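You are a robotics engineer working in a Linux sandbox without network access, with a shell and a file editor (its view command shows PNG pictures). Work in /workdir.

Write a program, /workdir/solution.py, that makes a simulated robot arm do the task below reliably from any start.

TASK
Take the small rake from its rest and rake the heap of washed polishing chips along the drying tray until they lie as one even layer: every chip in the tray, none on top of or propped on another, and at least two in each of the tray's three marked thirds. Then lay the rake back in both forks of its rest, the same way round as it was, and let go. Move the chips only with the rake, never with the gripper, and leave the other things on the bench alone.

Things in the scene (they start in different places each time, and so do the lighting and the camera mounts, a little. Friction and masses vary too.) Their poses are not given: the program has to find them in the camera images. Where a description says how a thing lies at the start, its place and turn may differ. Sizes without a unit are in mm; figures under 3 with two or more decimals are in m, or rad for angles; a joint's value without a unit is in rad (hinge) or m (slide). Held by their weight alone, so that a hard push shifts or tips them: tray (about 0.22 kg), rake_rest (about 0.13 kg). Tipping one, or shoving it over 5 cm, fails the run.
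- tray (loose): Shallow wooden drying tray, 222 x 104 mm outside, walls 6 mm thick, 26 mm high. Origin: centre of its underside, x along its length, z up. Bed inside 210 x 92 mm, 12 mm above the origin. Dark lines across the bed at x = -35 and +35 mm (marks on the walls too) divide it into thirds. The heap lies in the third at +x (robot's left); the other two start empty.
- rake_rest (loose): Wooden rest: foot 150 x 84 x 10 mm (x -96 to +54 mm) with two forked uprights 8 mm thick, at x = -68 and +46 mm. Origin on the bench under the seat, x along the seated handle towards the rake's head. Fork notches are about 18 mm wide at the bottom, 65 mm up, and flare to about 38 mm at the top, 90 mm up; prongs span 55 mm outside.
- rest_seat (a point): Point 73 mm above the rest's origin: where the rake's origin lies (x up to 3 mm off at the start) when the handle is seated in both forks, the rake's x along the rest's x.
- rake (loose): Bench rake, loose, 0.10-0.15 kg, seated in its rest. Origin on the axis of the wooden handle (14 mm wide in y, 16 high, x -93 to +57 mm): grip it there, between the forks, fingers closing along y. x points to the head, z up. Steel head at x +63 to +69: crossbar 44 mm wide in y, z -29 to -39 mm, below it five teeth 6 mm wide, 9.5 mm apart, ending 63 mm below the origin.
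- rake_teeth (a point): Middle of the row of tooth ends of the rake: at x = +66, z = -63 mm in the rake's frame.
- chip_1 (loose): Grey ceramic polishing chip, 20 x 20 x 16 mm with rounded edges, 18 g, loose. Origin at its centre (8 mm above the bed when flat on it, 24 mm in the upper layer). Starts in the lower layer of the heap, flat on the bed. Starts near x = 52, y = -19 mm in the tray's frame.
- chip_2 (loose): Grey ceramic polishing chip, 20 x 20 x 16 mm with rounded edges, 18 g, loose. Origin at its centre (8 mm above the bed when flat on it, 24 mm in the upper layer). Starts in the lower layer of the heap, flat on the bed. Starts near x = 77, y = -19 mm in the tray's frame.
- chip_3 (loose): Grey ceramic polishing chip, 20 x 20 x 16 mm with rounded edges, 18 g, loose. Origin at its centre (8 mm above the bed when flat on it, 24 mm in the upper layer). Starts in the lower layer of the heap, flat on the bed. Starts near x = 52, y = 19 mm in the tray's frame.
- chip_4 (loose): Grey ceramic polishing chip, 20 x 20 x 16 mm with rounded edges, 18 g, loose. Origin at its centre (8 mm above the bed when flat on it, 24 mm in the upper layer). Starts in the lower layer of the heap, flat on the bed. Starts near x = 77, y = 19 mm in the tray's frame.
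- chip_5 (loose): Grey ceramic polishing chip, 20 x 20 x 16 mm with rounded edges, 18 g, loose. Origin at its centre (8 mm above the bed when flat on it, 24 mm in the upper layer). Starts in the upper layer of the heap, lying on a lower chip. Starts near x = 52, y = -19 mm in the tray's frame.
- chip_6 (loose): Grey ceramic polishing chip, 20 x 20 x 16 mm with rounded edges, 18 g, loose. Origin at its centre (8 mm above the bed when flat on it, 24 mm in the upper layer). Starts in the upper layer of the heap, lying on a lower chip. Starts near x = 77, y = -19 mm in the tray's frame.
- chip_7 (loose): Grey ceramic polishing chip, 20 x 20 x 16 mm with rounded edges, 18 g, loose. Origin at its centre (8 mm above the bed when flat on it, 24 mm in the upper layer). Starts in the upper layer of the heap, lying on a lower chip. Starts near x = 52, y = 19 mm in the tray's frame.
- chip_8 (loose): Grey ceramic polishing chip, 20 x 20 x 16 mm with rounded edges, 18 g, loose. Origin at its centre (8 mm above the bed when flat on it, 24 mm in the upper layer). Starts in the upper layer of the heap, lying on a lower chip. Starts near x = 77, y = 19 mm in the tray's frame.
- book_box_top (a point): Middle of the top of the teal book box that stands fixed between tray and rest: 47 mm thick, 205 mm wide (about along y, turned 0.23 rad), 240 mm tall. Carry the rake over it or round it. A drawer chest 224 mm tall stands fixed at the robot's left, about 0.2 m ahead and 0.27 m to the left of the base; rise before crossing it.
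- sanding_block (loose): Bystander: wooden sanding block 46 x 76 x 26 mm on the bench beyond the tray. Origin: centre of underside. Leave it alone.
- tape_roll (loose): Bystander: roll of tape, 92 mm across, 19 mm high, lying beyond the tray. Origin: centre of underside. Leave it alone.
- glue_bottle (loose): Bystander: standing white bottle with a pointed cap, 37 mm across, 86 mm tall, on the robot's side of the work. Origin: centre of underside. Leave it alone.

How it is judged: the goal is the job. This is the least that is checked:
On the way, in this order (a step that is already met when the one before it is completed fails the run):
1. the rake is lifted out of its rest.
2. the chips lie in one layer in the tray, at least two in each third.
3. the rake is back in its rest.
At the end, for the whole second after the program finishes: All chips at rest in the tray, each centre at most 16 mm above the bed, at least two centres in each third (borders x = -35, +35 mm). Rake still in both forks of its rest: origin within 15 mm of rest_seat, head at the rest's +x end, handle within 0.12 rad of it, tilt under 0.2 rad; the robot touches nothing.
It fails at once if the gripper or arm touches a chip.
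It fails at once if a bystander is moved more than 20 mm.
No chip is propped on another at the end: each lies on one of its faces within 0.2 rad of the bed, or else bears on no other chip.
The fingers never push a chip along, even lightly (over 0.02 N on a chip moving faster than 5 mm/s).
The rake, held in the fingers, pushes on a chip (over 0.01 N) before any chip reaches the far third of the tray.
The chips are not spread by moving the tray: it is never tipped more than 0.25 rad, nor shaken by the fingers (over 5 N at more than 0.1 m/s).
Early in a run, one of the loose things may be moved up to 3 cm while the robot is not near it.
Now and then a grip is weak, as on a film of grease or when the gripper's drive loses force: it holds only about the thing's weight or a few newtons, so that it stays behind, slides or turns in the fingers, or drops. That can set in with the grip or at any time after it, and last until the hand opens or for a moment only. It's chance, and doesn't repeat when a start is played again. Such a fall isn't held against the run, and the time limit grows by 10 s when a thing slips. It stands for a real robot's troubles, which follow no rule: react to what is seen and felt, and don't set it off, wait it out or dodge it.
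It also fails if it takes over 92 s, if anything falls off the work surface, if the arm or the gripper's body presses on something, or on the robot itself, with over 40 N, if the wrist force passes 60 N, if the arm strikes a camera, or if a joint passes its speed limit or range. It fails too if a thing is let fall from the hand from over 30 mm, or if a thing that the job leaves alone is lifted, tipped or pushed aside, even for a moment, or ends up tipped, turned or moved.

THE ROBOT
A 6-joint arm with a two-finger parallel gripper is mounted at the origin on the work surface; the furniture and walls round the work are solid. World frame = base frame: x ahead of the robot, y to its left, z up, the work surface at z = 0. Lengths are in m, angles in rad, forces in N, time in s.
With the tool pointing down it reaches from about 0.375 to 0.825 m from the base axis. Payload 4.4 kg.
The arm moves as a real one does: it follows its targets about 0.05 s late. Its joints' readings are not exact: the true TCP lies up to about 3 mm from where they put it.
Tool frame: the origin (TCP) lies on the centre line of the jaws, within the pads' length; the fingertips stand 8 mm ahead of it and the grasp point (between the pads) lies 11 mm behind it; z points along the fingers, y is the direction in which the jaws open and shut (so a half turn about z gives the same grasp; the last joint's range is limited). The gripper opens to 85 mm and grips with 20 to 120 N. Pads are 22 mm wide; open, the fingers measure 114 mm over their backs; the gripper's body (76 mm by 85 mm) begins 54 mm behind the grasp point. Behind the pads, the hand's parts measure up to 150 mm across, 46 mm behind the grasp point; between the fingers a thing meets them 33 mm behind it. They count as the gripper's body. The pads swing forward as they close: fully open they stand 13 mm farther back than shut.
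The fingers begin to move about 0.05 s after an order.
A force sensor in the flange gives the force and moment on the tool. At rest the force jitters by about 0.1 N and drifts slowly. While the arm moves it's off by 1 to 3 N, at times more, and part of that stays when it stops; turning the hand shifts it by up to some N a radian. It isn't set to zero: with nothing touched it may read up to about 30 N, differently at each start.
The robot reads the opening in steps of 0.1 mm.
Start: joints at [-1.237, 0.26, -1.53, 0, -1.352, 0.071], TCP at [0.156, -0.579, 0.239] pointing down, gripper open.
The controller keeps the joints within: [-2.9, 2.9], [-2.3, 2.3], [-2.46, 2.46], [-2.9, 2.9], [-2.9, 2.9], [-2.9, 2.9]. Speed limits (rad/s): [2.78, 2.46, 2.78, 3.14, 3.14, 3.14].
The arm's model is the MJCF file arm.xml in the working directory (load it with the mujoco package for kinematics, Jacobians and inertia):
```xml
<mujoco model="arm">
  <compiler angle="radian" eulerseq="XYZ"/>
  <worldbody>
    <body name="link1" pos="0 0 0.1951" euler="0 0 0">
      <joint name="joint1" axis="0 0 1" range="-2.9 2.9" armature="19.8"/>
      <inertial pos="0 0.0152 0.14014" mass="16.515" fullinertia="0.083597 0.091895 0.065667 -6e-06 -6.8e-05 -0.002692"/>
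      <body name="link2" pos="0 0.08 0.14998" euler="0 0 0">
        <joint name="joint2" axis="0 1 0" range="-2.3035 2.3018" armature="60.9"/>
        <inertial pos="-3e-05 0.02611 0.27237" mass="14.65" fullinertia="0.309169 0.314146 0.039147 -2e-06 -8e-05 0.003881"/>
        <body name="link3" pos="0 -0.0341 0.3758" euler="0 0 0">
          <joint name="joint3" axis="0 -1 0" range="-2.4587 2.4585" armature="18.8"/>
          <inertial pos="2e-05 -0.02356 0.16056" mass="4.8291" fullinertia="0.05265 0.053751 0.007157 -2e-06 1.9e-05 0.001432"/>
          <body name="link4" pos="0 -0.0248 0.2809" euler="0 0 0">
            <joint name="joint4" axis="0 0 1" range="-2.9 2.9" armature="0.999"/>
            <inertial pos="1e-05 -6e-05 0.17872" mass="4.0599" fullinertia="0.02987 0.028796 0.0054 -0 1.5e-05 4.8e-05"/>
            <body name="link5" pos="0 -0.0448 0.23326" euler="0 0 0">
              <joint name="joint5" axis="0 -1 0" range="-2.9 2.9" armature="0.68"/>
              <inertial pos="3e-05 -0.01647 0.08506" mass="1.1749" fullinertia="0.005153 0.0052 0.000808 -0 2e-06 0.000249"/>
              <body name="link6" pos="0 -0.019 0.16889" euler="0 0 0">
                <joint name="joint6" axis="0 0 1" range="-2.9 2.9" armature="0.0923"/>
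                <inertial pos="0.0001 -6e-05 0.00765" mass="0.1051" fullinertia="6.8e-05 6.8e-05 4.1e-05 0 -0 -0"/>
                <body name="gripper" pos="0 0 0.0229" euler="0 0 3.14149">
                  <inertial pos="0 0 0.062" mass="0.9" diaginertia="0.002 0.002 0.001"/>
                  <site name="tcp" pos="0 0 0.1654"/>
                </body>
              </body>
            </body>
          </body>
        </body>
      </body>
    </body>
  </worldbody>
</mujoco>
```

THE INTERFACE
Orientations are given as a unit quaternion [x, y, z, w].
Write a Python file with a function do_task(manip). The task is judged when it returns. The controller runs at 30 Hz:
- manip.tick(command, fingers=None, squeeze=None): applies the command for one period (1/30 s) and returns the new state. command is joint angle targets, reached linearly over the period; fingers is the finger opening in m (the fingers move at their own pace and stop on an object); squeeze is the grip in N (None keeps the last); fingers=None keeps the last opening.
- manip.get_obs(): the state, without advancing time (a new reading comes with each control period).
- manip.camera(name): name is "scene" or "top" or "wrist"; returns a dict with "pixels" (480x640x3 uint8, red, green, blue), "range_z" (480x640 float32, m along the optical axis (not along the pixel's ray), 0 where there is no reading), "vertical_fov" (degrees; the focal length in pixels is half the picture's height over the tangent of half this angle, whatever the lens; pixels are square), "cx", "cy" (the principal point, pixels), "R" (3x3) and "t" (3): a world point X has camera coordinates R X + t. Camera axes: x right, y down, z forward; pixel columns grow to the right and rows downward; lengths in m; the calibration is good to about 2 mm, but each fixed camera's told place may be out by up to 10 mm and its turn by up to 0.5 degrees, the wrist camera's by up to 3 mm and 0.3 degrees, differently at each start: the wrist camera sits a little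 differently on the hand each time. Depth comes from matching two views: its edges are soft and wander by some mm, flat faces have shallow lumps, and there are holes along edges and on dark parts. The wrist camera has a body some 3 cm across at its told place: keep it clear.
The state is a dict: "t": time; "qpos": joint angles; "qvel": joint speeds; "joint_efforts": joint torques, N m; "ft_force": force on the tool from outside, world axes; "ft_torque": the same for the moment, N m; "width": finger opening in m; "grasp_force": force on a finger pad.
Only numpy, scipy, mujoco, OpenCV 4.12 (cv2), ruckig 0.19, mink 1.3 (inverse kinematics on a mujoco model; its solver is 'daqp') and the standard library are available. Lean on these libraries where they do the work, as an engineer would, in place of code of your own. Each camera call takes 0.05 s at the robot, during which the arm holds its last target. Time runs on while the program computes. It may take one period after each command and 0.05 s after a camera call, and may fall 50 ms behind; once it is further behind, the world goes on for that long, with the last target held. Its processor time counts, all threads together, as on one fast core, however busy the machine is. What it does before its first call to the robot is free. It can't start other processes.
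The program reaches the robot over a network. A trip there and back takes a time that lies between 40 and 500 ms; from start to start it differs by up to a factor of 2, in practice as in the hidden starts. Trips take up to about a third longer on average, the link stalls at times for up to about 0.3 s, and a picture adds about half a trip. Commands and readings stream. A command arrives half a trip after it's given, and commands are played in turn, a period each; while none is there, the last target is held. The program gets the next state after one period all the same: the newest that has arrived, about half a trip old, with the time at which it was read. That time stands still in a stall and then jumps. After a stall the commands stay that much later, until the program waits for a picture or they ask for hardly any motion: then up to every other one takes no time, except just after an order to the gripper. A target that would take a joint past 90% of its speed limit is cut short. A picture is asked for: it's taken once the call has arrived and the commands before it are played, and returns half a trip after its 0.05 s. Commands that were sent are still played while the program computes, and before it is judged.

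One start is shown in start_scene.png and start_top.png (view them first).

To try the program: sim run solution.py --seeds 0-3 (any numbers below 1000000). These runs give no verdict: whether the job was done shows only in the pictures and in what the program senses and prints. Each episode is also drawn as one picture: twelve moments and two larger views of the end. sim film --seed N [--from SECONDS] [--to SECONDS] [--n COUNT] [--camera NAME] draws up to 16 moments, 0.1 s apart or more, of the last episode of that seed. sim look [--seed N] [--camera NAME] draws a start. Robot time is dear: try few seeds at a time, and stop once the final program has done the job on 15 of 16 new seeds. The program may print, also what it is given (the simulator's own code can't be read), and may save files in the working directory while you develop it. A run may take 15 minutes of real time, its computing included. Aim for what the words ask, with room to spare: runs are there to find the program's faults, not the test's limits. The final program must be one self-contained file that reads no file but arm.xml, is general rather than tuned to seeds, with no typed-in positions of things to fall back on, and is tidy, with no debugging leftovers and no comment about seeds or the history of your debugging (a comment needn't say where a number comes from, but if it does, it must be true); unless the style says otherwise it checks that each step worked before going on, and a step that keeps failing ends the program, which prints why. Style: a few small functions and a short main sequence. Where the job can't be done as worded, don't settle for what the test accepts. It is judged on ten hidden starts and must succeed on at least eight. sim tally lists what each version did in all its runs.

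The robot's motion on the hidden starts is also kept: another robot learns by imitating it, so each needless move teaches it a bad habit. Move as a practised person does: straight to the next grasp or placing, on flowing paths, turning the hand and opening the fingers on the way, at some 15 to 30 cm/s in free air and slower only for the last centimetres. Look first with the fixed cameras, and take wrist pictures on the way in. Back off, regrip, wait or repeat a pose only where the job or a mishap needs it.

View /workdir/start_scene.png

View /workdir/start_top.png

```bash
cd /workdir; ls -la; sim --help; sim run --help; sim film --help; sim look --help; nproc; python -V
```

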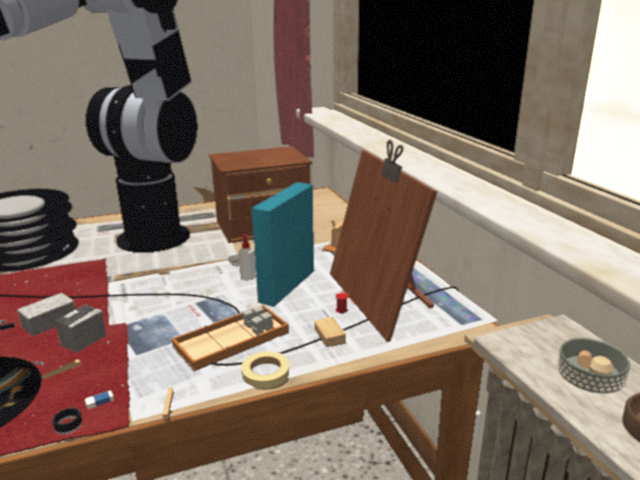

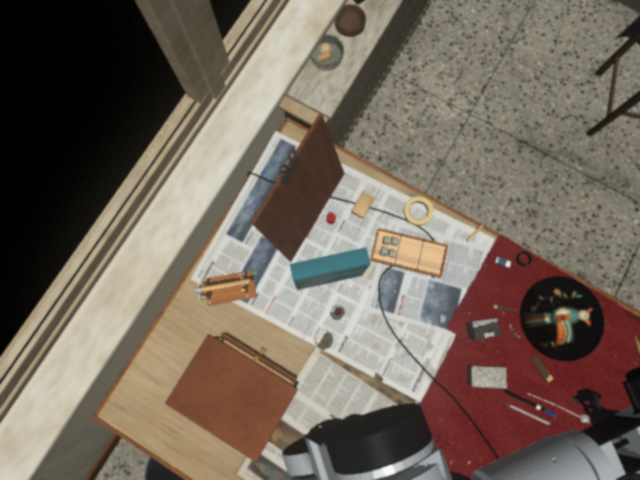

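```text
total 980
drwxr-xr-x  3 agent agent   4096 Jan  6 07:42 .
drwxr-xr-x 23 root  root    4096 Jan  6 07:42 ..
-rw-r--r--  1 agent agent   2074 Jan  1  1970 arm.xml
drwxr-xr-x  2 agent agent   4096 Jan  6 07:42 pics
-rw-r--r--  1 agent agent 535347 Jan  1  1970 start_scene.png
-rw-r--r--  1 agent agent 447915 Jan  1  1970 start_top.png
usage: sim [-h] {run,look,film,tally} ...

positional arguments:
  {run,look,film,tally}

options:
  -h, --help            show this help message and exit
usage: sim run [-h] [--seeds SEEDS] [--film] program

positional arguments:
  program

options:
  -h, --help     show this help message and exit
  --seeds SEEDS
  --film
usage: sim film [-h] [--seed SEED] [--from START] [--to STOP] [--n N]
                [--camera CAMERA]

options:
  -h, --help       show this help message and exit
  --seed SEED
  --from START
  --to STOP
  --n N
  --camera CAMERA
usage: sim look [-h] [--seed SEED] [--camera CAMERA]

options:
  -h, --help       show this help message and exit
  --seed SEED
  --camera CAMERA
4
Python 3.13.15
```

```bash
cd /workdir; mkdir -p data; cat > grab.py <<'E'
import numpy as np, pickle, time, os
def do_task(manip):
    o=manip.get_obs(); print(o)
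    d={}
    for n in ("top","scene","wrist"):
        d[n]=manip.camera(n); print(n,manip.get_obs()['t'],d[n]['vertical_fov'],d[n]['cx'],d[n]['cy'],-d[n]['R'].T@d[n]['t'], d[n]['R'].round(3).tolist())
    d['obs']=o
    k=len(os.listdir('data'))
    pickle.dump(d,open(f'data/g{k}_{int(abs(d["top"]["t"][0])*1e6)}.pkl','wb'))
E
sim run grab.py --seeds 0-3; ls data pics; sim tally
```

```text
seed 0: ran (1.67 s)
  peaks (forces smoothed over 0.04 s; joint_speed as a share of its limit): {'wrist_N': 0.02, 'joint_speed': 0.0}
  printed:
    {'t': 0.0, 'qpos': array([-1.23680432e+00,  2.60503279e-01, -1.53043960e+00,  7.93220236e-05,
           -1.35170018e+00,  7.12887443e-02]), 'qvel': array([ 0.00013453, -0.00024531, -0.00012582, -0.00031636, -0.00104383,
           -0.00028074]), 'joint_efforts': array([-2.76189713e-03, -7.24431944e+01,  3.59892909e+01, -1.32343792e+00,
            1.02120416e-03,  2.51325238e-03]), 'ft_force': array([  5.6106288 ,  10.63342316, -17.80140149]), 'ft_torque': array([ 0.36851325, -0.02272174,  0.1039536 ]), 'grasp_force': 0.0, 'width': 0.085375}
    top 0.1 53.96250699205892 316.64557551414214 238.62041534946158 [0.34794246 0.08623426 1.4451877 ] [[-0.007, -1.0, 0.001], [-0.979, 0.007, -0.204], [0.204, -0.002, -0.979]]
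    scene 0.225 46.61927939333208 326.83123179439633 236.6211923720542 [ 1.39850728 -0.8638117   0.66300275] [[0.756, 0.654, -0.024], [0.227, -0.297, -0.928], [-0.614, 0.696, -0.373]]
    wrist 0.35 61.99816000600466 326.2146445974907 241.59719449441113 [ 0.18598056 -0.65412876  0.37414845] [[-0.965, -0.261, -0.0], [-0.248, 0.917, 0.311], [-0.081, 0.301, -0.95]]
seed 1: ran (1.65 s)
  peaks (forces smoothed over 0.04 s; joint_speed as a share of its limit): {'wrist_N': 0.02, 'joint_speed': 0.0}
  printed:
    {'t': 0.0, 'qpos': array([-1.23679906e+00,  2.60508100e-01, -1.53044693e+00,  7.40858848e-05,
           -1.35169870e+00,  7.13026583e-02]), 'qvel': array([-3.44998779e-04,  9.27270121e-05, -2.35448680e-05, -5.66128033e-05,
            2.90563663e-04,  3.24318015e-04]), 'joint_efforts': array([-1.39428049e-03, -7.24514644e+01,  3.59924123e+01, -1.32250134e+00,
            7.99027418e-03,  5.86353911e-03]), 'ft_force': array([  1.54199479, -10.24424699,  -4.59322163]), 'ft_torque': array([ 0.0377177 , -0.00171594,  0.03642265]), 'grasp_force': 0.0, 'width': 0.085375}
    top 0.1 53.96250699205892 316.64557551414214 238.62041534946158 [0.34277158 0.0770536  1.43752797] [[-0.019, -1.0, 0.001], [-0.983, 0.018, -0.18], [0.18, -0.004, -0.984]]
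    scene 0.2083 46.61927939333208 326.83123179439633 236.6211923720542 [ 1.41640885 -0.84425847  0.66184105] [[0.759, 0.651, 0.003], [0.255, -0.294, -0.921], [-0.599, 0.7, -0.389]]
    wrist 0.3333 61.99816000600466 326.2146445974907 241.59719449441113 [ 0.18597776 -0.65412929  0.3741495 ] [[-0.965, -0.261, -0.0], [-0.248, 0.917, 0.311], [-0.081, 0.301, -0.95]]
seed 2: ran (1.81 s)
  peaks (forces smoothed over 0.04 s; joint_speed as a share of its limit): {'wrist_N': 0.02, 'joint_speed': 0.0}
  printed:
    {'t': 0.0, 'qpos': array([-1.23679198e+00,  2.60508280e-01, -1.53044355e+00,  7.88314782e-05,
           -1.35170442e+00,  7.13068785e-02]), 'qvel': array([-4.31473755e-04, -3.40224809e-04,  1.00958442e-03,  2.22444105e-04,
           -4.54420608e-05, -7.90636111e-04]), 'joint_efforts': array([-2.73924113e-03, -7.24570235e+01,  3.59890444e+01, -1.32356365e+00,
            1.59345830e-03, -4.55228926e-03]), 'ft_force': array([ -0.4208351 ,  -3.81564507, -15.30518231]), 'ft_torque': array([ 0.06746738, -0.23270683,  0.05805597]), 'grasp_force': 0.0, 'width': 0.085375}
    top 0.2167 53.96250699205892 316.64557551414214 238.62041534946158 [0.33255008 0.06761611 1.47086594] [[-0.03, -1.0, -0.01], [-0.979, 0.031, -0.201], [0.201, 0.004, -0.98]]
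    scene 0.35 46.61927939333208 326.83123179439633 236.6211923720542 [ 1.39256054 -0.86088875  0.66762905] [[0.75, 0.662, 0.012], [0.266, -0.285, -0.921], [-0.606, 0.694, -0.39]]
    wrist 0.4833 61.99816000600466 326.2146445974907 241.59719449441113 [ 0.18597598 -0.65413004  0.37415023] [[-0.965, -0.261, -0.0], [-0.248, 0.917, 0.311], [-0.081, 0.301, -0.95]]
seed 3: ran (1.67 s)
  peaks (forces smoothed over 0.04 s; joint_speed as a share of its limit): {'wrist_N': 0.02, 'joint_speed': 0.0}
  printed:
    {'t': 0.0, 'qpos': array([-1.23679709e+00,  2.60507333e-01, -1.53044880e+00,  7.82336724e-05,
           -1.35169162e+00,  7.12998865e-02]), 'qvel': array([-0.00054567,  0.00031696,  0.0006445 ,  0.00036048, -0.00060261,
           -0.00062779]), 'joint_efforts': array([-8.01768482e-03, -7.24663635e+01,  3.59876236e+01, -1.31648822e+00,
            4.56949183e-03, -9.13813830e-04]), 'ft_force': array([5.05159461, 0.06049103, 0.62958125]), 'ft_torque': array([-0.01471625, -0.06306351,  0.04971312]), 'grasp_force': 0.0, 'width': 0.085375}
    top 0.1 53.96250699205892 316.64557551414214 238.62041534946158 [0.34733495 0.06743901 1.46493901] [[-0.012, -1.0, -0.003], [-0.982, 0.012, -0.187], [0.187, 0.001, -0.982]]
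    scene 0.225 46.61927939333208 326.83123179439633 236.6211923720542 [ 1.40341506 -0.84830925  0.67218261] [[0.748, 0.664, 0.021], [0.271, -0.276, -0.922], [-0.606, 0.695, -0.387]]
    wrist 0.35 61.99816000600466 326.2146445974907 241.59719449441113 [ 0.18597913 -0.65412836  0.37414925] [[-0.965, -0.261, -0.0], [-0.248, 0.917, 0.311], [-0.081, 0.301, -0.95]]
4 run
data:
g0_82554.pkl
g1_75935.pkl
g2_91703.pkl
g3_87778.pkl

pics:
version 1, grab.py: 4 runs, on seeds 0-3; peak wrist force 0 N, highest fall 0 mm, largest shift of a thing to be left alone 0 mm
The program as it stands hasn't run.
```

```bash
cd /workdir; cat > v.py <<'E'
import pickle,glob,numpy as np,cv2
fs=sorted(glob.glob('data/g*.pkl'))
for n in('top','scene'):
    ims=[pickle.load(open(f,'rb'))[n]['pixels'][:,:,::-1] for f in fs]
    cv2.imwrite(f'pics/{n}.png',np.vstack([np.hstack(ims[:2]),np.hstack(ims[2:4])]))
E
python v.py; ls -R pics . | head -40
```

View /workdir/pics/top.png

View /workdir/pics/scene.png

```text
.:
arm.xml
data
grab.py
pics
start_scene.png
start_top.png
v.py

./data:
g0_82554.pkl
g1_75935.pkl
g2_91703.pkl
g3_87778.pkl

./pics:
scene.png
top.png

pics:
scene.png
top.png
```

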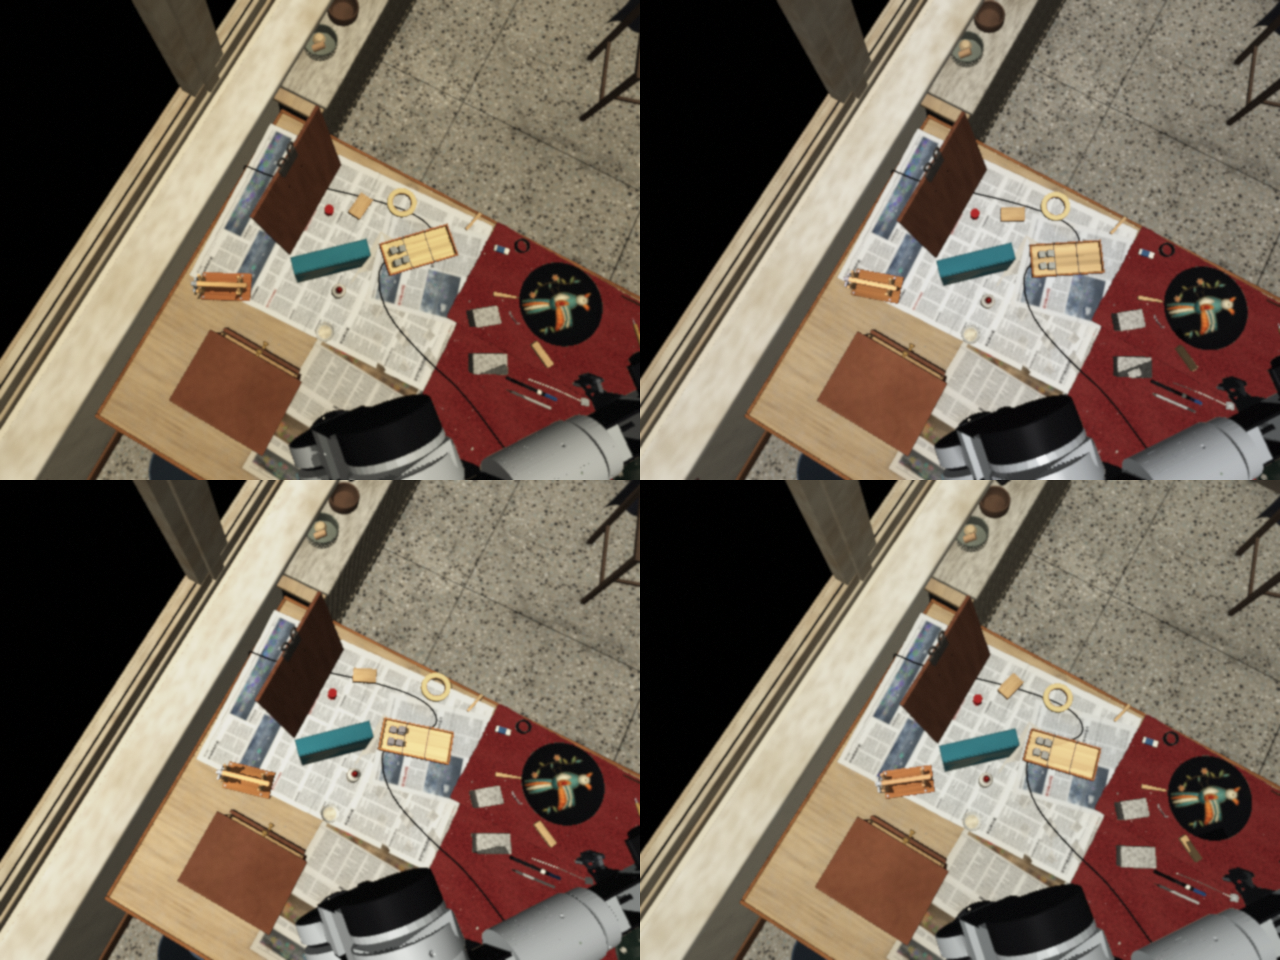

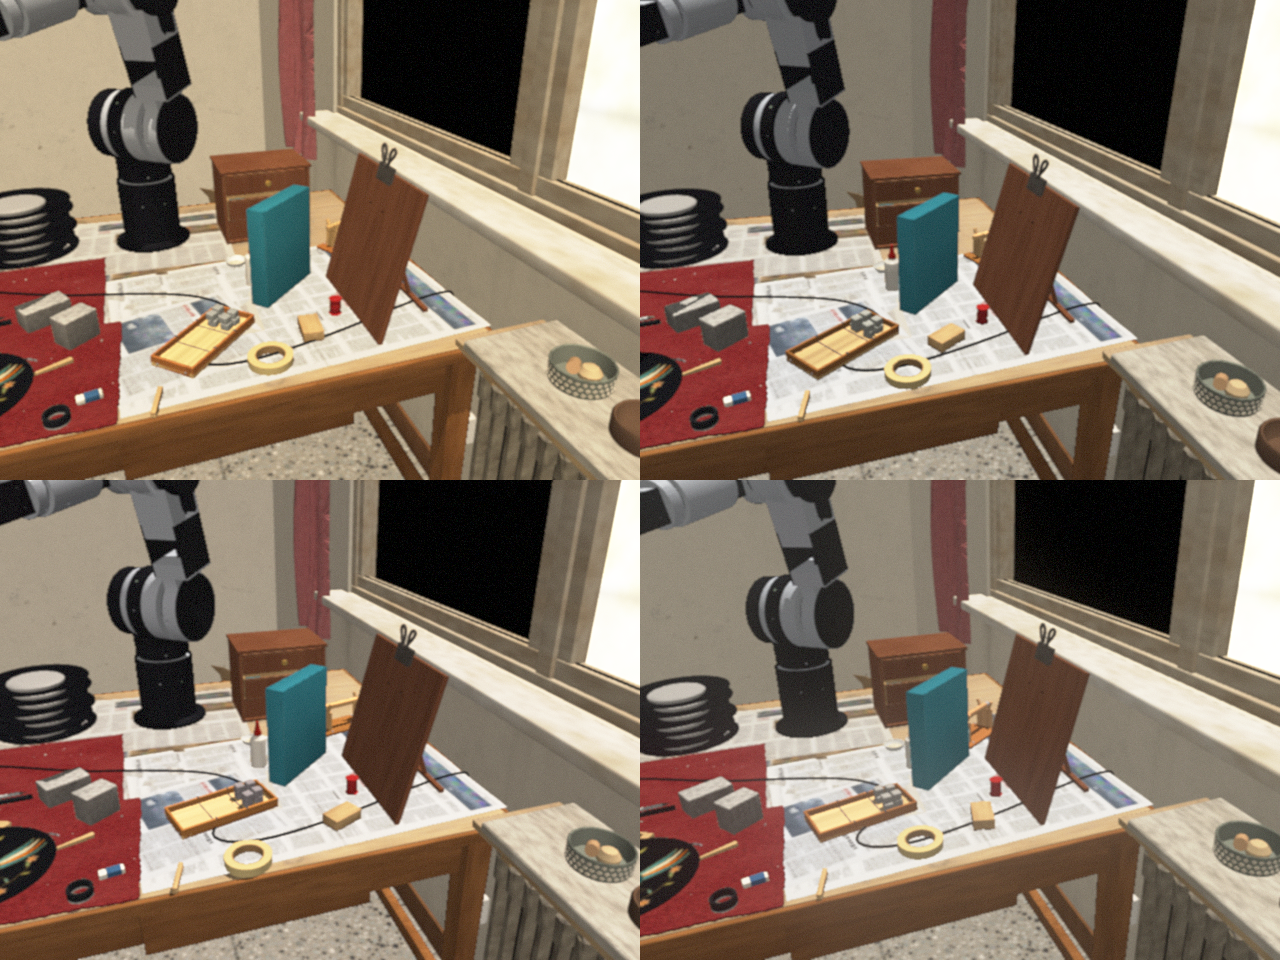

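```bash
cd /workdir; python -c "import matplotlib; print(matplotlib.__version__)"; cat > u.py <<'E'
import pickle,glob,numpy as np,cv2
def cloud(c):
    z=c['range_z'];f=240/np.tan(np.radians(c['vertical_fov'])/2)
    v,u=np.mgrid[:480,:640]
    P=np.stack([(u-c['cx'])/f*z,(v-c['cy'])/f*z,z],-1)
    return (P-c['t'])@c['R'], z>0
def ortho(cs,x0,x1,y0,y1,res,zmin,zmax,r=1,grid=0.1):
    H=int((x1-x0)/res);W=int((y1-y0)/res)
    hm=np.full((H,W),-9.);im=np.zeros((H,W,3),np.uint8)
    Ps=[];Cs=[]
    for c in cs:
        P,m=cloud(c);Ps.append(P[m]);Cs.append(c['pixels'][m][:,::-1])
    P=np.vstack(Ps);C=np.vstack(Cs);o=np.argsort(P[:,2]);P=P[o];C=C[o]
    i=((x1-P[:,0])/res).astype(int);j=((y1-P[:,1])/res).astype(int)
    for di in range(-r,r+1):
      for dj in range(-r,r+1):
        a=i+di;b=j+dj
        k=(a>=0)&(a<H)&(b>=0)&(b<W)
        k[k]=P[k,2]>hm[a[k],b[k]]
        hm[a[k],b[k]]=P[k,2];im[a[k],b[k]]=C[k]
    h=cv2.applyColorMap((np.clip((hm-zmin)/(zmax-zmin),0,1)*255).astype(np.uint8),cv2.COLORMAP_TURBO);h[hm<-8]=0
    for I in(im,h):
        for x in np.arange(np.ceil(x0/grid)*grid,x1,grid):
            cv2.line(I,(0,int((x1-x)/res)),(W,int((x1-x)/res)),(255,255,255),1);cv2.putText(I,'%.2f'%x,(0,int((x1-x)/res)),0,.4,(255,255,255))
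        for y in np.arange(np.ceil(y0/grid)*grid,y1,grid):
            cv2.line(I,(int((y1-y)/res),0),(int((y1-y)/res),H),(255,255,255),1);cv2.putText(I,'%.2f'%y,(int((y1-y)/res),10),0,.4,(255,255,255))
    return im,h
E
cat > v.py <<'E'
from u import *
fs=sorted(glob.glob('data/g*.pkl'))
d=pickle.load(open(fs[0],'rb'))
a,b=ortho([d['top'],d['scene']],-.1,.95,-.7,.75,.0015,0,.45)
cv2.imwrite('pics/o.png',np.hstack([a,b]))
rows=[]
for f in fs:
    d=pickle.load(open(f,'rb'))
    a,b=ortho([d['top']],.3,.75,-.4,.6,.0012,0,.1)
    rows.append(np.hstack([a,b]))
cv2.imwrite('pics/o2.png',np.vstack(rows))
E
python v.py
```

View /workdir/pics/o.png

View /workdir/pics/o2.png

```text
Traceback (most recent call last):
  File "<string>", line 1, in <module>
    import matplotlib; print(matplotlib.__version__)
    ^^^^^^^^^^^^^^^^^
ModuleNotFoundError: No module named 'matplotlib'
```

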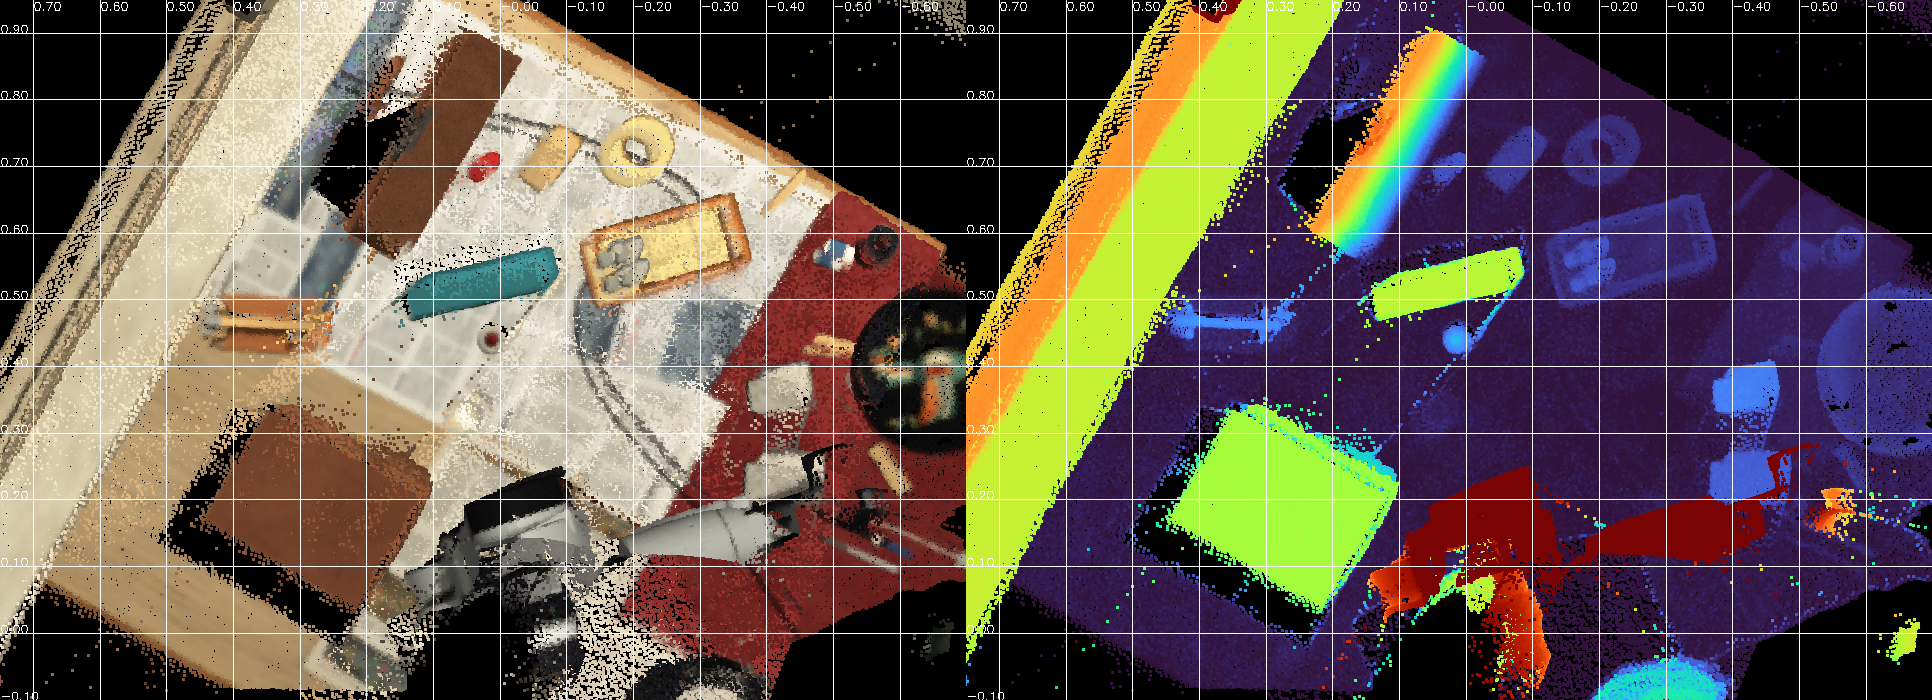

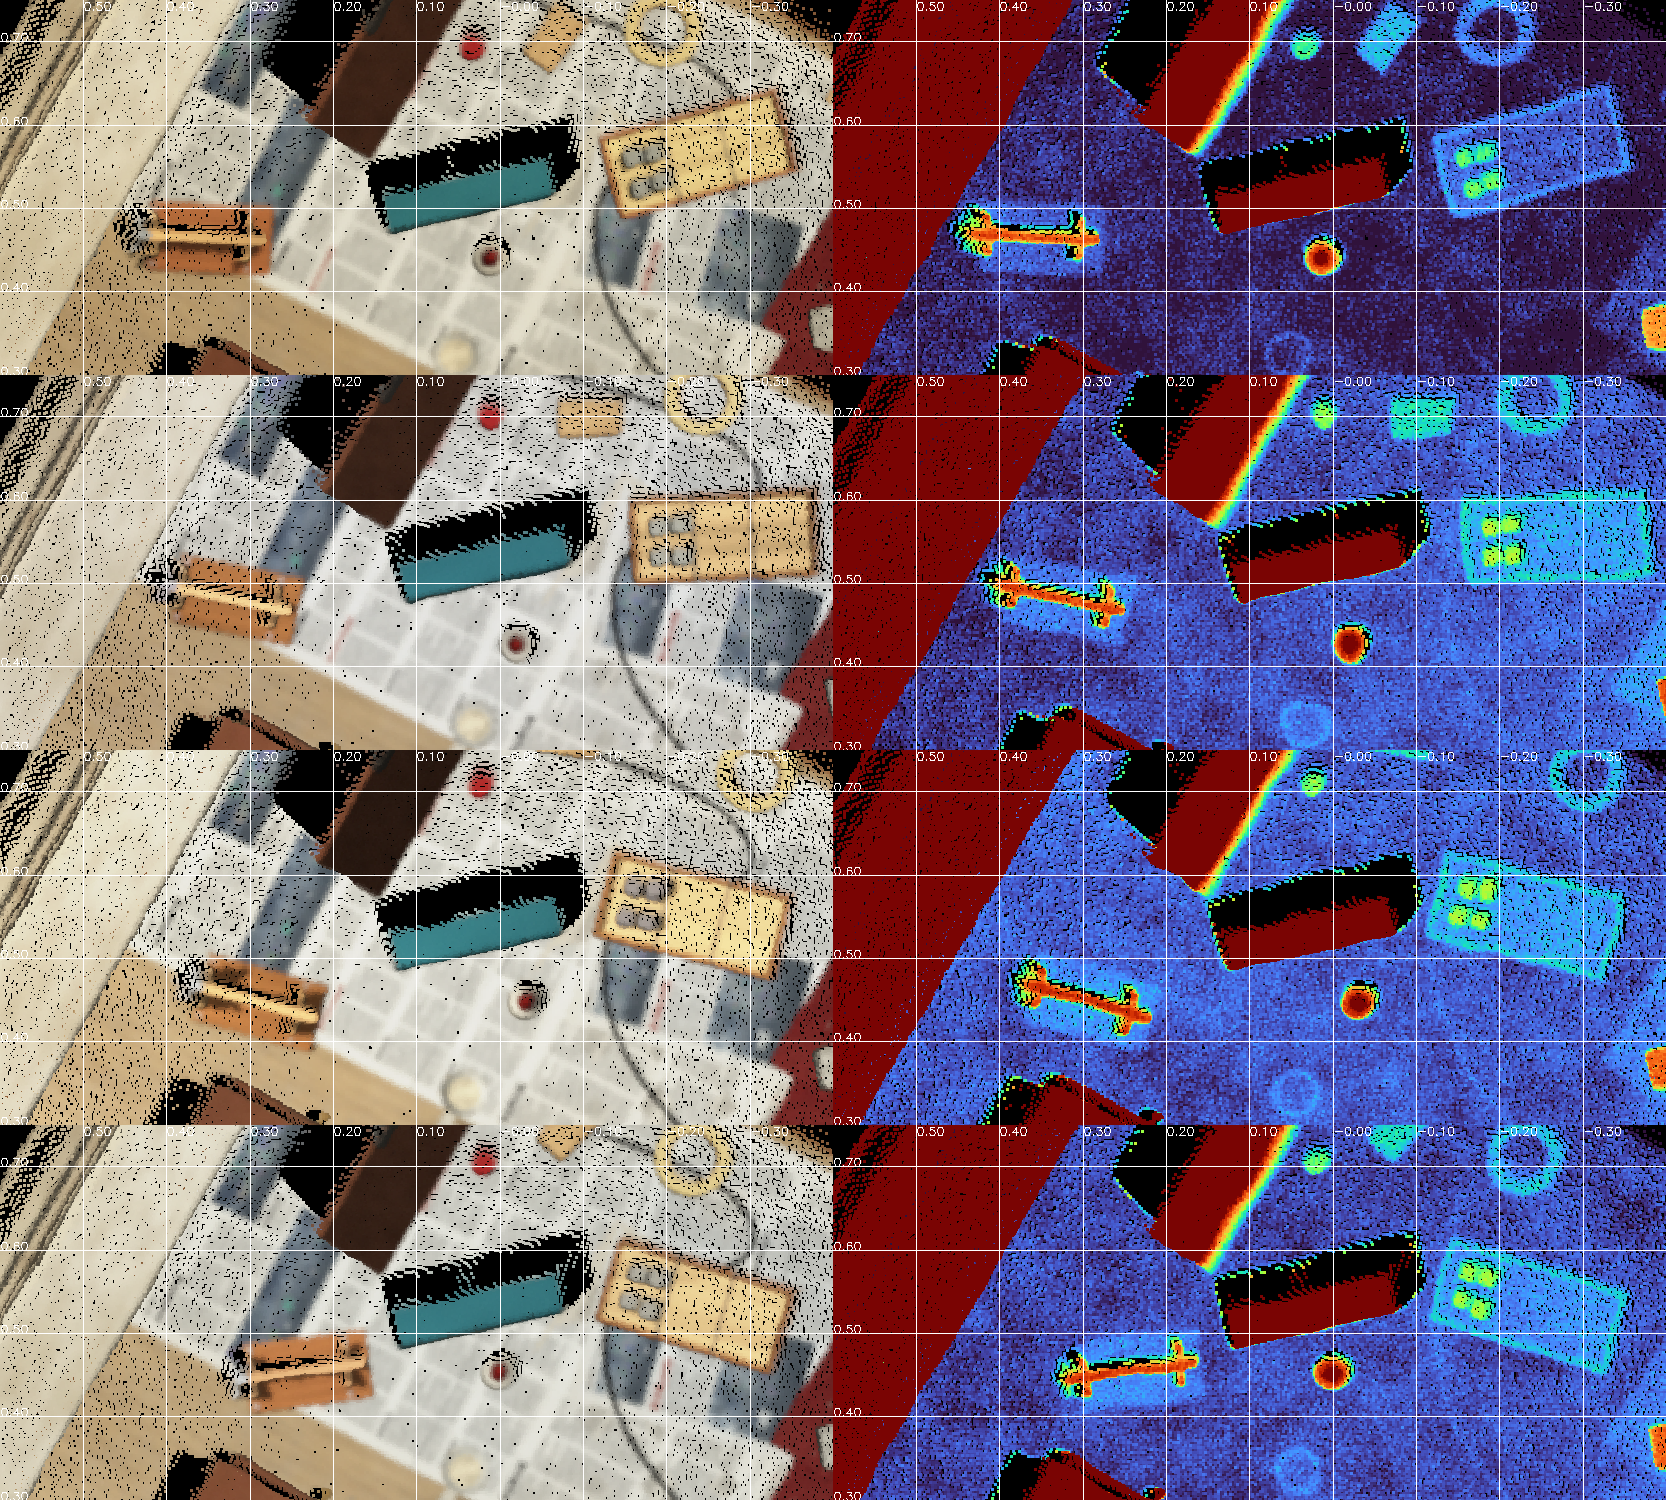

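```bash
cd /workdir; cat > v.py <<'E'
from u import *
import mujoco
m=mujoco.MjModel.from_xml_path('arm.xml');D=mujoco.MjData(m)
fs=sorted(glob.glob('data/g*.pkl'))
d=pickle.load(open(fs[0],'rb'))
D.qpos[:]=d['obs']['qpos'];mujoco.mj_forward(m,D)
R=D.site_xmat[0].reshape(3,3);p=D.site_xpos[0]
c=d['wrist'];print(R.round(3),p,R.T@(-c['R'].T@c['t']-p),(R.T@c['R'].T).round(4))
z=c['range_z'];print(z[z>0].min())
cv2.imwrite('pics/w.png',np.hstack([c['pixels'][:,:,::-1],cv2.applyColorMap((z/.5*255).clip(0,255).astype(np.uint8),cv2.COLORMAP_TURBO)]))
a,b=ortho([d['scene']],-.1,.95,-.7,.75,.0015,0,.45)
cv2.imwrite('pics/o.png',np.hstack([a,b]))
E
python v.py
```

View /workdir/pics/w.png

```text
[[ 0.26  -0.966 -0.   ]
 [-0.966 -0.26   0.001]
 [-0.001  0.    -1.   ]] [ 0.15577567 -0.5790996   0.23872123] [ 0.08015545 -0.00967459 -0.13551363] [[ 8.000e-04 -9.506e-01 -3.104e-01]
 [ 1.000e+00  9.000e-04 -1.000e-04]
 [ 4.000e-04 -3.104e-01  9.506e-01]]
0.07119464
```

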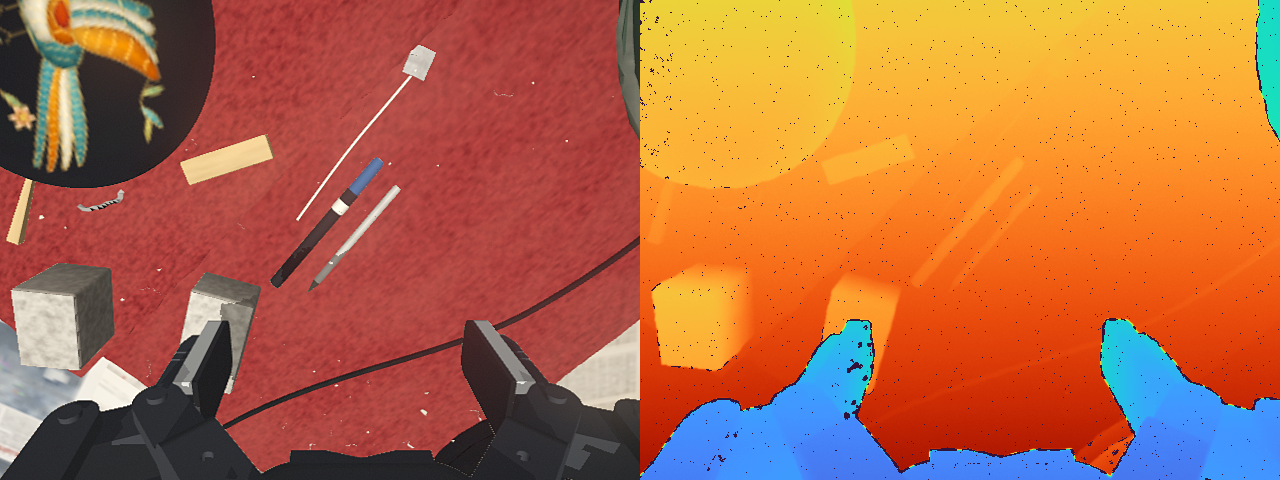

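```bash
cd /workdir; cat > core.py <<'E'
import cv2
import mink
import mujoco
import numpy as np
from scipy import ndimage
from scipy.spatial.transform import Rotation

cv2.setNumThreads(1)
DT = 1 / 30

def pose(p=(0, 0, 0), yaw=0.0, pitch=0.0, roll=0.0):
    T = np.eye(4)
    T[:3, :3] = Rotation.from_euler("ZYX", [yaw, pitch, roll]).as_matrix()
    T[:3, 3] = p
    return T
inv=np.linalg.inv
def apply(T, points):
    return points @ T[:3, :3].T + T[:3, 3]
def yaw_of(T): return np.arctan2(T[1,0],T[0,0])
def raised(T,dz): return pose((0,0,dz))@T

class Arm:
    def __init__(self, manip):
        self.manip = manip
        model = mujoco.MjModel.from_xml_path("arm.xml")
        self.config = mink.Configuration(model)
        self.task = mink.FrameTask("tcp", "site", position_cost=1.0, orientation_cost=0.3)
        self.obs = manip.get_obs()
        self.q = self.obs["qpos"].copy()
    def fk(self, q):
        self.config.update(q)
        return self.config.get_transform_frame_to_world("tcp", "site").as_matrix()
    def ik(self, T, q, steps=3):
        self.config.update(q)
        self.task.set_target(mink.SE3.from_matrix(T))
        for _ in range(steps):
            self.config.integrate_inplace(mink.solve_ik(self.config, [self.task], 1.0, "daqp", damping=1e-6), 1.0)
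        return self.config.q
    def move(self, legs, fingers=None, blend=0.4):
        for T in blended_path(self.fk(self.q), legs, blend):
            self.q = self.ik(T, self.q)
            self.obs = self.manip.tick(self.q, fingers)
    def hold(self,t,fingers=None,squeeze=None):
        for _ in range(round(t/DT)): self.obs=self.manip.tick(self.q,fingers,squeeze)

def blended_path(start, legs, blend):
    knots, times = [start], [0.0]
    for T, speed in legs:
        turn = Rotation.from_matrix(T[:3, :3] @ knots[-1][:3, :3].T).magnitude()
        times.append(times[-1] + max(np.linalg.norm(T[:3, 3] - knots[-1][:3, 3]) / speed, turn / 1.2, 1e-3))
        knots.append(T)
    knots = np.array(knots)
    from scipy.spatial.transform import Slerp
    t = np.clip(np.arange(-blend / 2, times[-1] + blend / 2 + DT, DT), 0, times[-1])
    quats=Slerp(times,Rotation.from_matrix(knots[:,:3,:3]))(t).as_matrix().reshape(-1,9)
    rows=np.c_[np.array([np.interp(t,times,knots[:,i,3]) for i in range(3)]).T,quats]
    w=np.hanning(2*round(blend/DT/2)+3)[1:-1]
    rows=ndimage.convolve1d(rows,w/w.sum(),axis=0,mode='nearest')
    path=np.tile(np.eye(4),(len(t),1,1))
    path[:,:3,3]=rows[:,:3]
    path[:,:3,:3]=Rotation.from_matrix(rows[:,3:].reshape(-1,3,3)).as_matrix()
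    path[-1]=knots[-1]
    return path

def cloud(shot, step=1):
    depth = shot["range_z"][::step, ::step]
    v, u = np.nonzero(depth)
    z = depth[v, u]
    f = 240 / np.tan(np.radians(shot["vertical_fov"]) / 2)
    rays = np.c_[(u * step - shot["cx"]) / f, (v * step - shot["cy"]) / f, np.ones(len(z))]
    return (rays * z[:, None] - shot["t"]) @ shot["R"]

def level(points):
    "bench plane"
    near = points[(np.abs(points[:, 2]) < 0.035)][::7]
    A = np.c_[near[:, :2], np.ones(len(near))]
    plane = np.array([0, 0, np.median(near[:, 2])])
    for tol in (0.008, 0.006,0.004, 0.004):
        on = np.abs(near[:, 2] - A @ plane) < tol
        plane = np.linalg.lstsq(A[on], near[on, 2], rcond=None)[0]
    return points - np.outer(points[:, :2] @ plane[:2] + plane[2], [0, 0, 1])

def height_map(points, low, high, cell):
    shape = np.ceil((np.array(high) - low) / cell).astype(int)
    ij = np.floor((points[:, :2] - low) / cell).astype(int)
    inside = np.all((ij >= 0) & (ij < shape), axis=1)
    heights = np.full(shape, -np.inf)
    np.maximum.at(heights, tuple(ij[inside].T), points[inside, 2])
    return np.where(np.isfinite(heights), heights, np.nan)

# height band, then rectangles (x0,x1,y0,y1,value) painted in turn, mm
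TRAY_PLAN = [((-20, 7), [(-126, 126, -67, 67, 1), (-116, 116, -57, 57, 0)]),
             ((7, 21), [(-99, 35, -40, 40, 1)]),
             ((17, 34), [(-111, 111, -52, 52, 1), (-105, 105, -46, 46, 0)]),
             ((34, 58), [(42, 87, -29, 29, 1), (42, 87, -9, 9, 0)])]
REST_PLAN = [((-20, 7), [(-111, 60, -57, 57, 1), (-101, 60, -47, 47, 0)]),
             ((7, 20), [(-96, 54, -42, 42, 1), (-96, 54, -12, 12, 0),(-76,-60,-30,30,0),(38,54,-30,30,0)]),
             ((62, 100), [(-93, 57, -7, 7, 1)]),
             ((62, 100), [(-72, -64, -27, 27, 1),(42, 50, -27, 27, 1)])]
def match_plan(points, plan, low, high, cell, yaws):
    heights = height_map(points, low, high, cell) * 1000
    bands = [np.where(np.isnan(heights), 0.3, (heights > lo) & (heights < hi)).astype(np.float32) for (lo, hi), _ in plan]
    n = int(0.145 / cell)
    x, y = np.mgrid[-n:n + 1, -n:n + 1] * cell * 1000
    best = (-1, None)
    for yaw in yaws:
        u, v = x * np.cos(yaw) + y * np.sin(yaw), y * np.cos(yaw) - x * np.sin(yaw)
        score = 0
        for band, (_, rects) in zip(bands, plan):
            mask = np.zeros(x.shape, np.float32)
            for x0, x1, y0, y1, value in rects:
                mask[(u >= x0) & (u <= x1) & (v >= y0) & (v <= y1)] = value
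            score = score + cv2.matchTemplate(band, mask / mask.sum(), cv2.TM_CCORR) / len(plan)
        ij = np.unravel_index(score.argmax(), score.shape)
        if score[ij] > best[0]:
            best = score[ij], pose((*(low + (np.array(ij) + n + 0.5) * cell), 0), yaw)
    return best
E
cat > t1.py <<'E'
from core import *
import pickle,glob,time
for f in sorted(glob.glob('data/g*.pkl')):
    d=pickle.load(open(f,'rb'));t=time.process_time()
    P=level(cloud(d['top']))
    for pl in(TRAY_PLAN,REST_PLAN):
      for ys in (np.arange(0,np.pi,.1),np.arange(-np.pi,0,.1)):
        s,T=match_plan(P,pl,np.array([.15,-.7]),[.9,.7],.005,ys)
        print(round(s,2),T[:2,3].round(3),round(yaw_of(T),2),end=' | ')
    print(time.process_time()-t)
E
python t1.py
```

```text
0.73 [ 0.562 -0.237] 1.8 | 0.5 [ 0.568 -0.237] -1.34 | 0.85 [0.468 0.373] 1.5 | 0.81 [0.468 0.348] -1.64 | 0.6506246889999999
0.76 [ 0.552 -0.267] 1.6 | 0.55 [ 0.558 -0.267] -1.54 | 0.85 [0.483 0.338] 1.4 | 0.8 [0.478 0.312] -1.84 | 0.585585115
0.72 [ 0.552 -0.232] 1.3 | 0.53 [ 0.552 -0.232] -1.84 | 0.89 [0.452 0.308] 1.3 | 0.89 [0.448 0.288] -1.84 | 0.5788715
0.76 [ 0.532 -0.232] 1.3 | 0.54 [ 0.532 -0.232] -1.84 | 0.84 [0.452 0.253] 1.7 | 0.81 [0.458 0.228] -1.44 | 0.5802658479999998
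```

```bash
cd /workdir; python - <<'E'
s=open('core.py').read()
s=s.replace("""(42, 50, -27, 27, 1)])]""","""(42, 50, -27, 27, 1)]),
             ((25, 100), [(60, 72, -22, 22, 1)]),
             ((-20, 25), [(-98, -84, -28, 28, 1), (-98, -84, -14, 14, 0)])]""")
open('core.py','w').write(s)
E
python t1.py
cat > main1.py <<'E'
import pickle,os
def do_task(manip):
    arm=Arm(manip); log={}
    log['top']=top=manip.camera('top'); P=level(cloud(top))
    ys=np.arange(-np.pi,np.pi,.15)
    s,tray=match_plan(P,TRAY_PLAN,np.array([.15,-.7]),[.9,.7],.006,ys)
    s,rest=match_plan(P,REST_PLAN,np.array([.15,-.7]),[.9,.7],.006,ys)
    G=pose((0.0,0,0),pitch=-0.26)@pose(roll=np.pi)@pose((0,0,.005))
    log['tray']=tray;log['rest']=rest
    def snap(n):
        arm.hold(.3); log[n]=manip.camera('wrist'); log[n]['q']=arm.q.copy(); log[n]['T']=arm.fk(arm.q); print(n,manip.get_obs()['t'],arm.q.round(2),arm.fk(arm.q)[:3,3].round(3))
    arm.move([(raised(arm.fk(arm.q),.05),.25),(tray@pose((-.085,.11,.155))@G,.3)],fingers=.014)
    snap('tray1')
    arm.move([(tray@pose((-.085,-.09,.155))@G,.3)])
    snap('tray2')
    arm.move([(tray@pose((-.05,0,.33))@G,.3),(rest@pose((-.03,0,.33))@G,.3)],fingers=.05)
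    snap('rest0')
    arm.move([(rest@pose((-.03,0,.2))@G,.2)])
    snap('rest1')
    arm.move([(rest@pose((-.01,0,.14))@G,.2)])
    snap('rest2')
    pickle.dump(log,open(f'data/h{len(os.listdir("data"))}_{int(abs(top["t"][0])*1e6)}.pkl','wb'))
E
cat core.py main1.py > p1.py; sim run p1.py --seeds 0,3; ls data pics .
```

```text
0.73 [ 0.562 -0.237] 1.8 | 0.5 [ 0.568 -0.237] -1.34 | 0.89 [0.468 0.368] 1.5 | 0.73 [0.468 0.363] -1.54 | 0.71110451
0.76 [ 0.552 -0.267] 1.6 | 0.55 [ 0.558 -0.267] -1.54 | 0.88 [0.483 0.338] 1.3 | 0.74 [0.483 0.332] -1.84 | 0.64962696
0.72 [ 0.552 -0.232] 1.3 | 0.53 [ 0.552 -0.232] -1.84 | 0.92 [0.452 0.308] 1.3 | 0.77 [0.448 0.288] -1.84 | 0.6471809460000002
0.76 [ 0.532 -0.232] 1.3 | 0.54 [ 0.532 -0.232] -1.84 | 0.88 [0.452 0.253] 1.7 | 0.78 [0.452 0.248] -1.44 | 0.6368779139999998
seed 0: ran (12.31 s, 0.07 s of it while the program computed)
  peaks (forces smoothed over 0.04 s; joint_speed as a share of its limit): {'wrist_N': 1.64, 'joint_speed': 0.35}
  printed:
    tray1 3.475 [-0.7   0.22 -1.76  0.24 -1.3  -2.14] [ 0.412 -0.294  0.15 ]
    tray2 5.0333 [-0.57  0.66 -1.16  0.25 -1.41 -1.98] [ 0.607 -0.336  0.15 ]
    rest0 8.25 [ 0.36 -0.09 -1.72  0.25 -1.44 -1.32] [0.456 0.222 0.325]
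    rest1 9.7917 [ 0.36 -0.   -1.9   0.27 -1.19 -1.39] [0.456 0.222 0.195]
    rest2 10.9917 [ 0.4   0.08 -1.94  0.28 -1.06 -1.39] [0.454 0.242 0.135]
seed 3: ran (12.97 s, 0.09 s of it while the program computed)
  peaks (forces smoothed over 0.04 s; joint_speed as a share of its limit): {'wrist_N': 2.5, 'joint_speed': 0.36}
  printed:
    tray1 3.75 [-0.71  0.45 -1.47  0.18 -1.41 -2.41] [ 0.453 -0.358  0.15 ]
    tray2 5.2833 [-0.53  0.85 -0.88  0.21 -1.56 -2.2 ] [ 0.652 -0.341  0.15 ]
    rest0 8.9083 [ 0.53 -0.02 -1.66  0.2  -1.32 -0.86] [0.477 0.307 0.325]
    rest1 10.4417 [ 0.52  0.06 -1.84  0.22 -1.07 -0.92] [0.477 0.307 0.195]
    rest2 11.65 [ 0.55  0.16 -1.86  0.23 -0.95 -0.92] [0.481 0.326 0.135]
seed 0 drawn, picture: /workdir/pics/film_6_0.png
seed 3 drawn, picture: /workdir/pics/film_6_3.png
2 run
.:
arm.xml
core.py
data
grab.py
main1.py
p1.py
pics
start_scene.png
start_top.png
t1.py
u.py
v.py

data:
g0_82554.pkl
g1_75935.pkl
g2_91703.pkl
g3_87778.pkl
h4_87778.pkl
h5_75935.pkl

pics:
film_6_0.png
film_6_3.png
o.png
o2.png
scene.png
top.png
w.png
```

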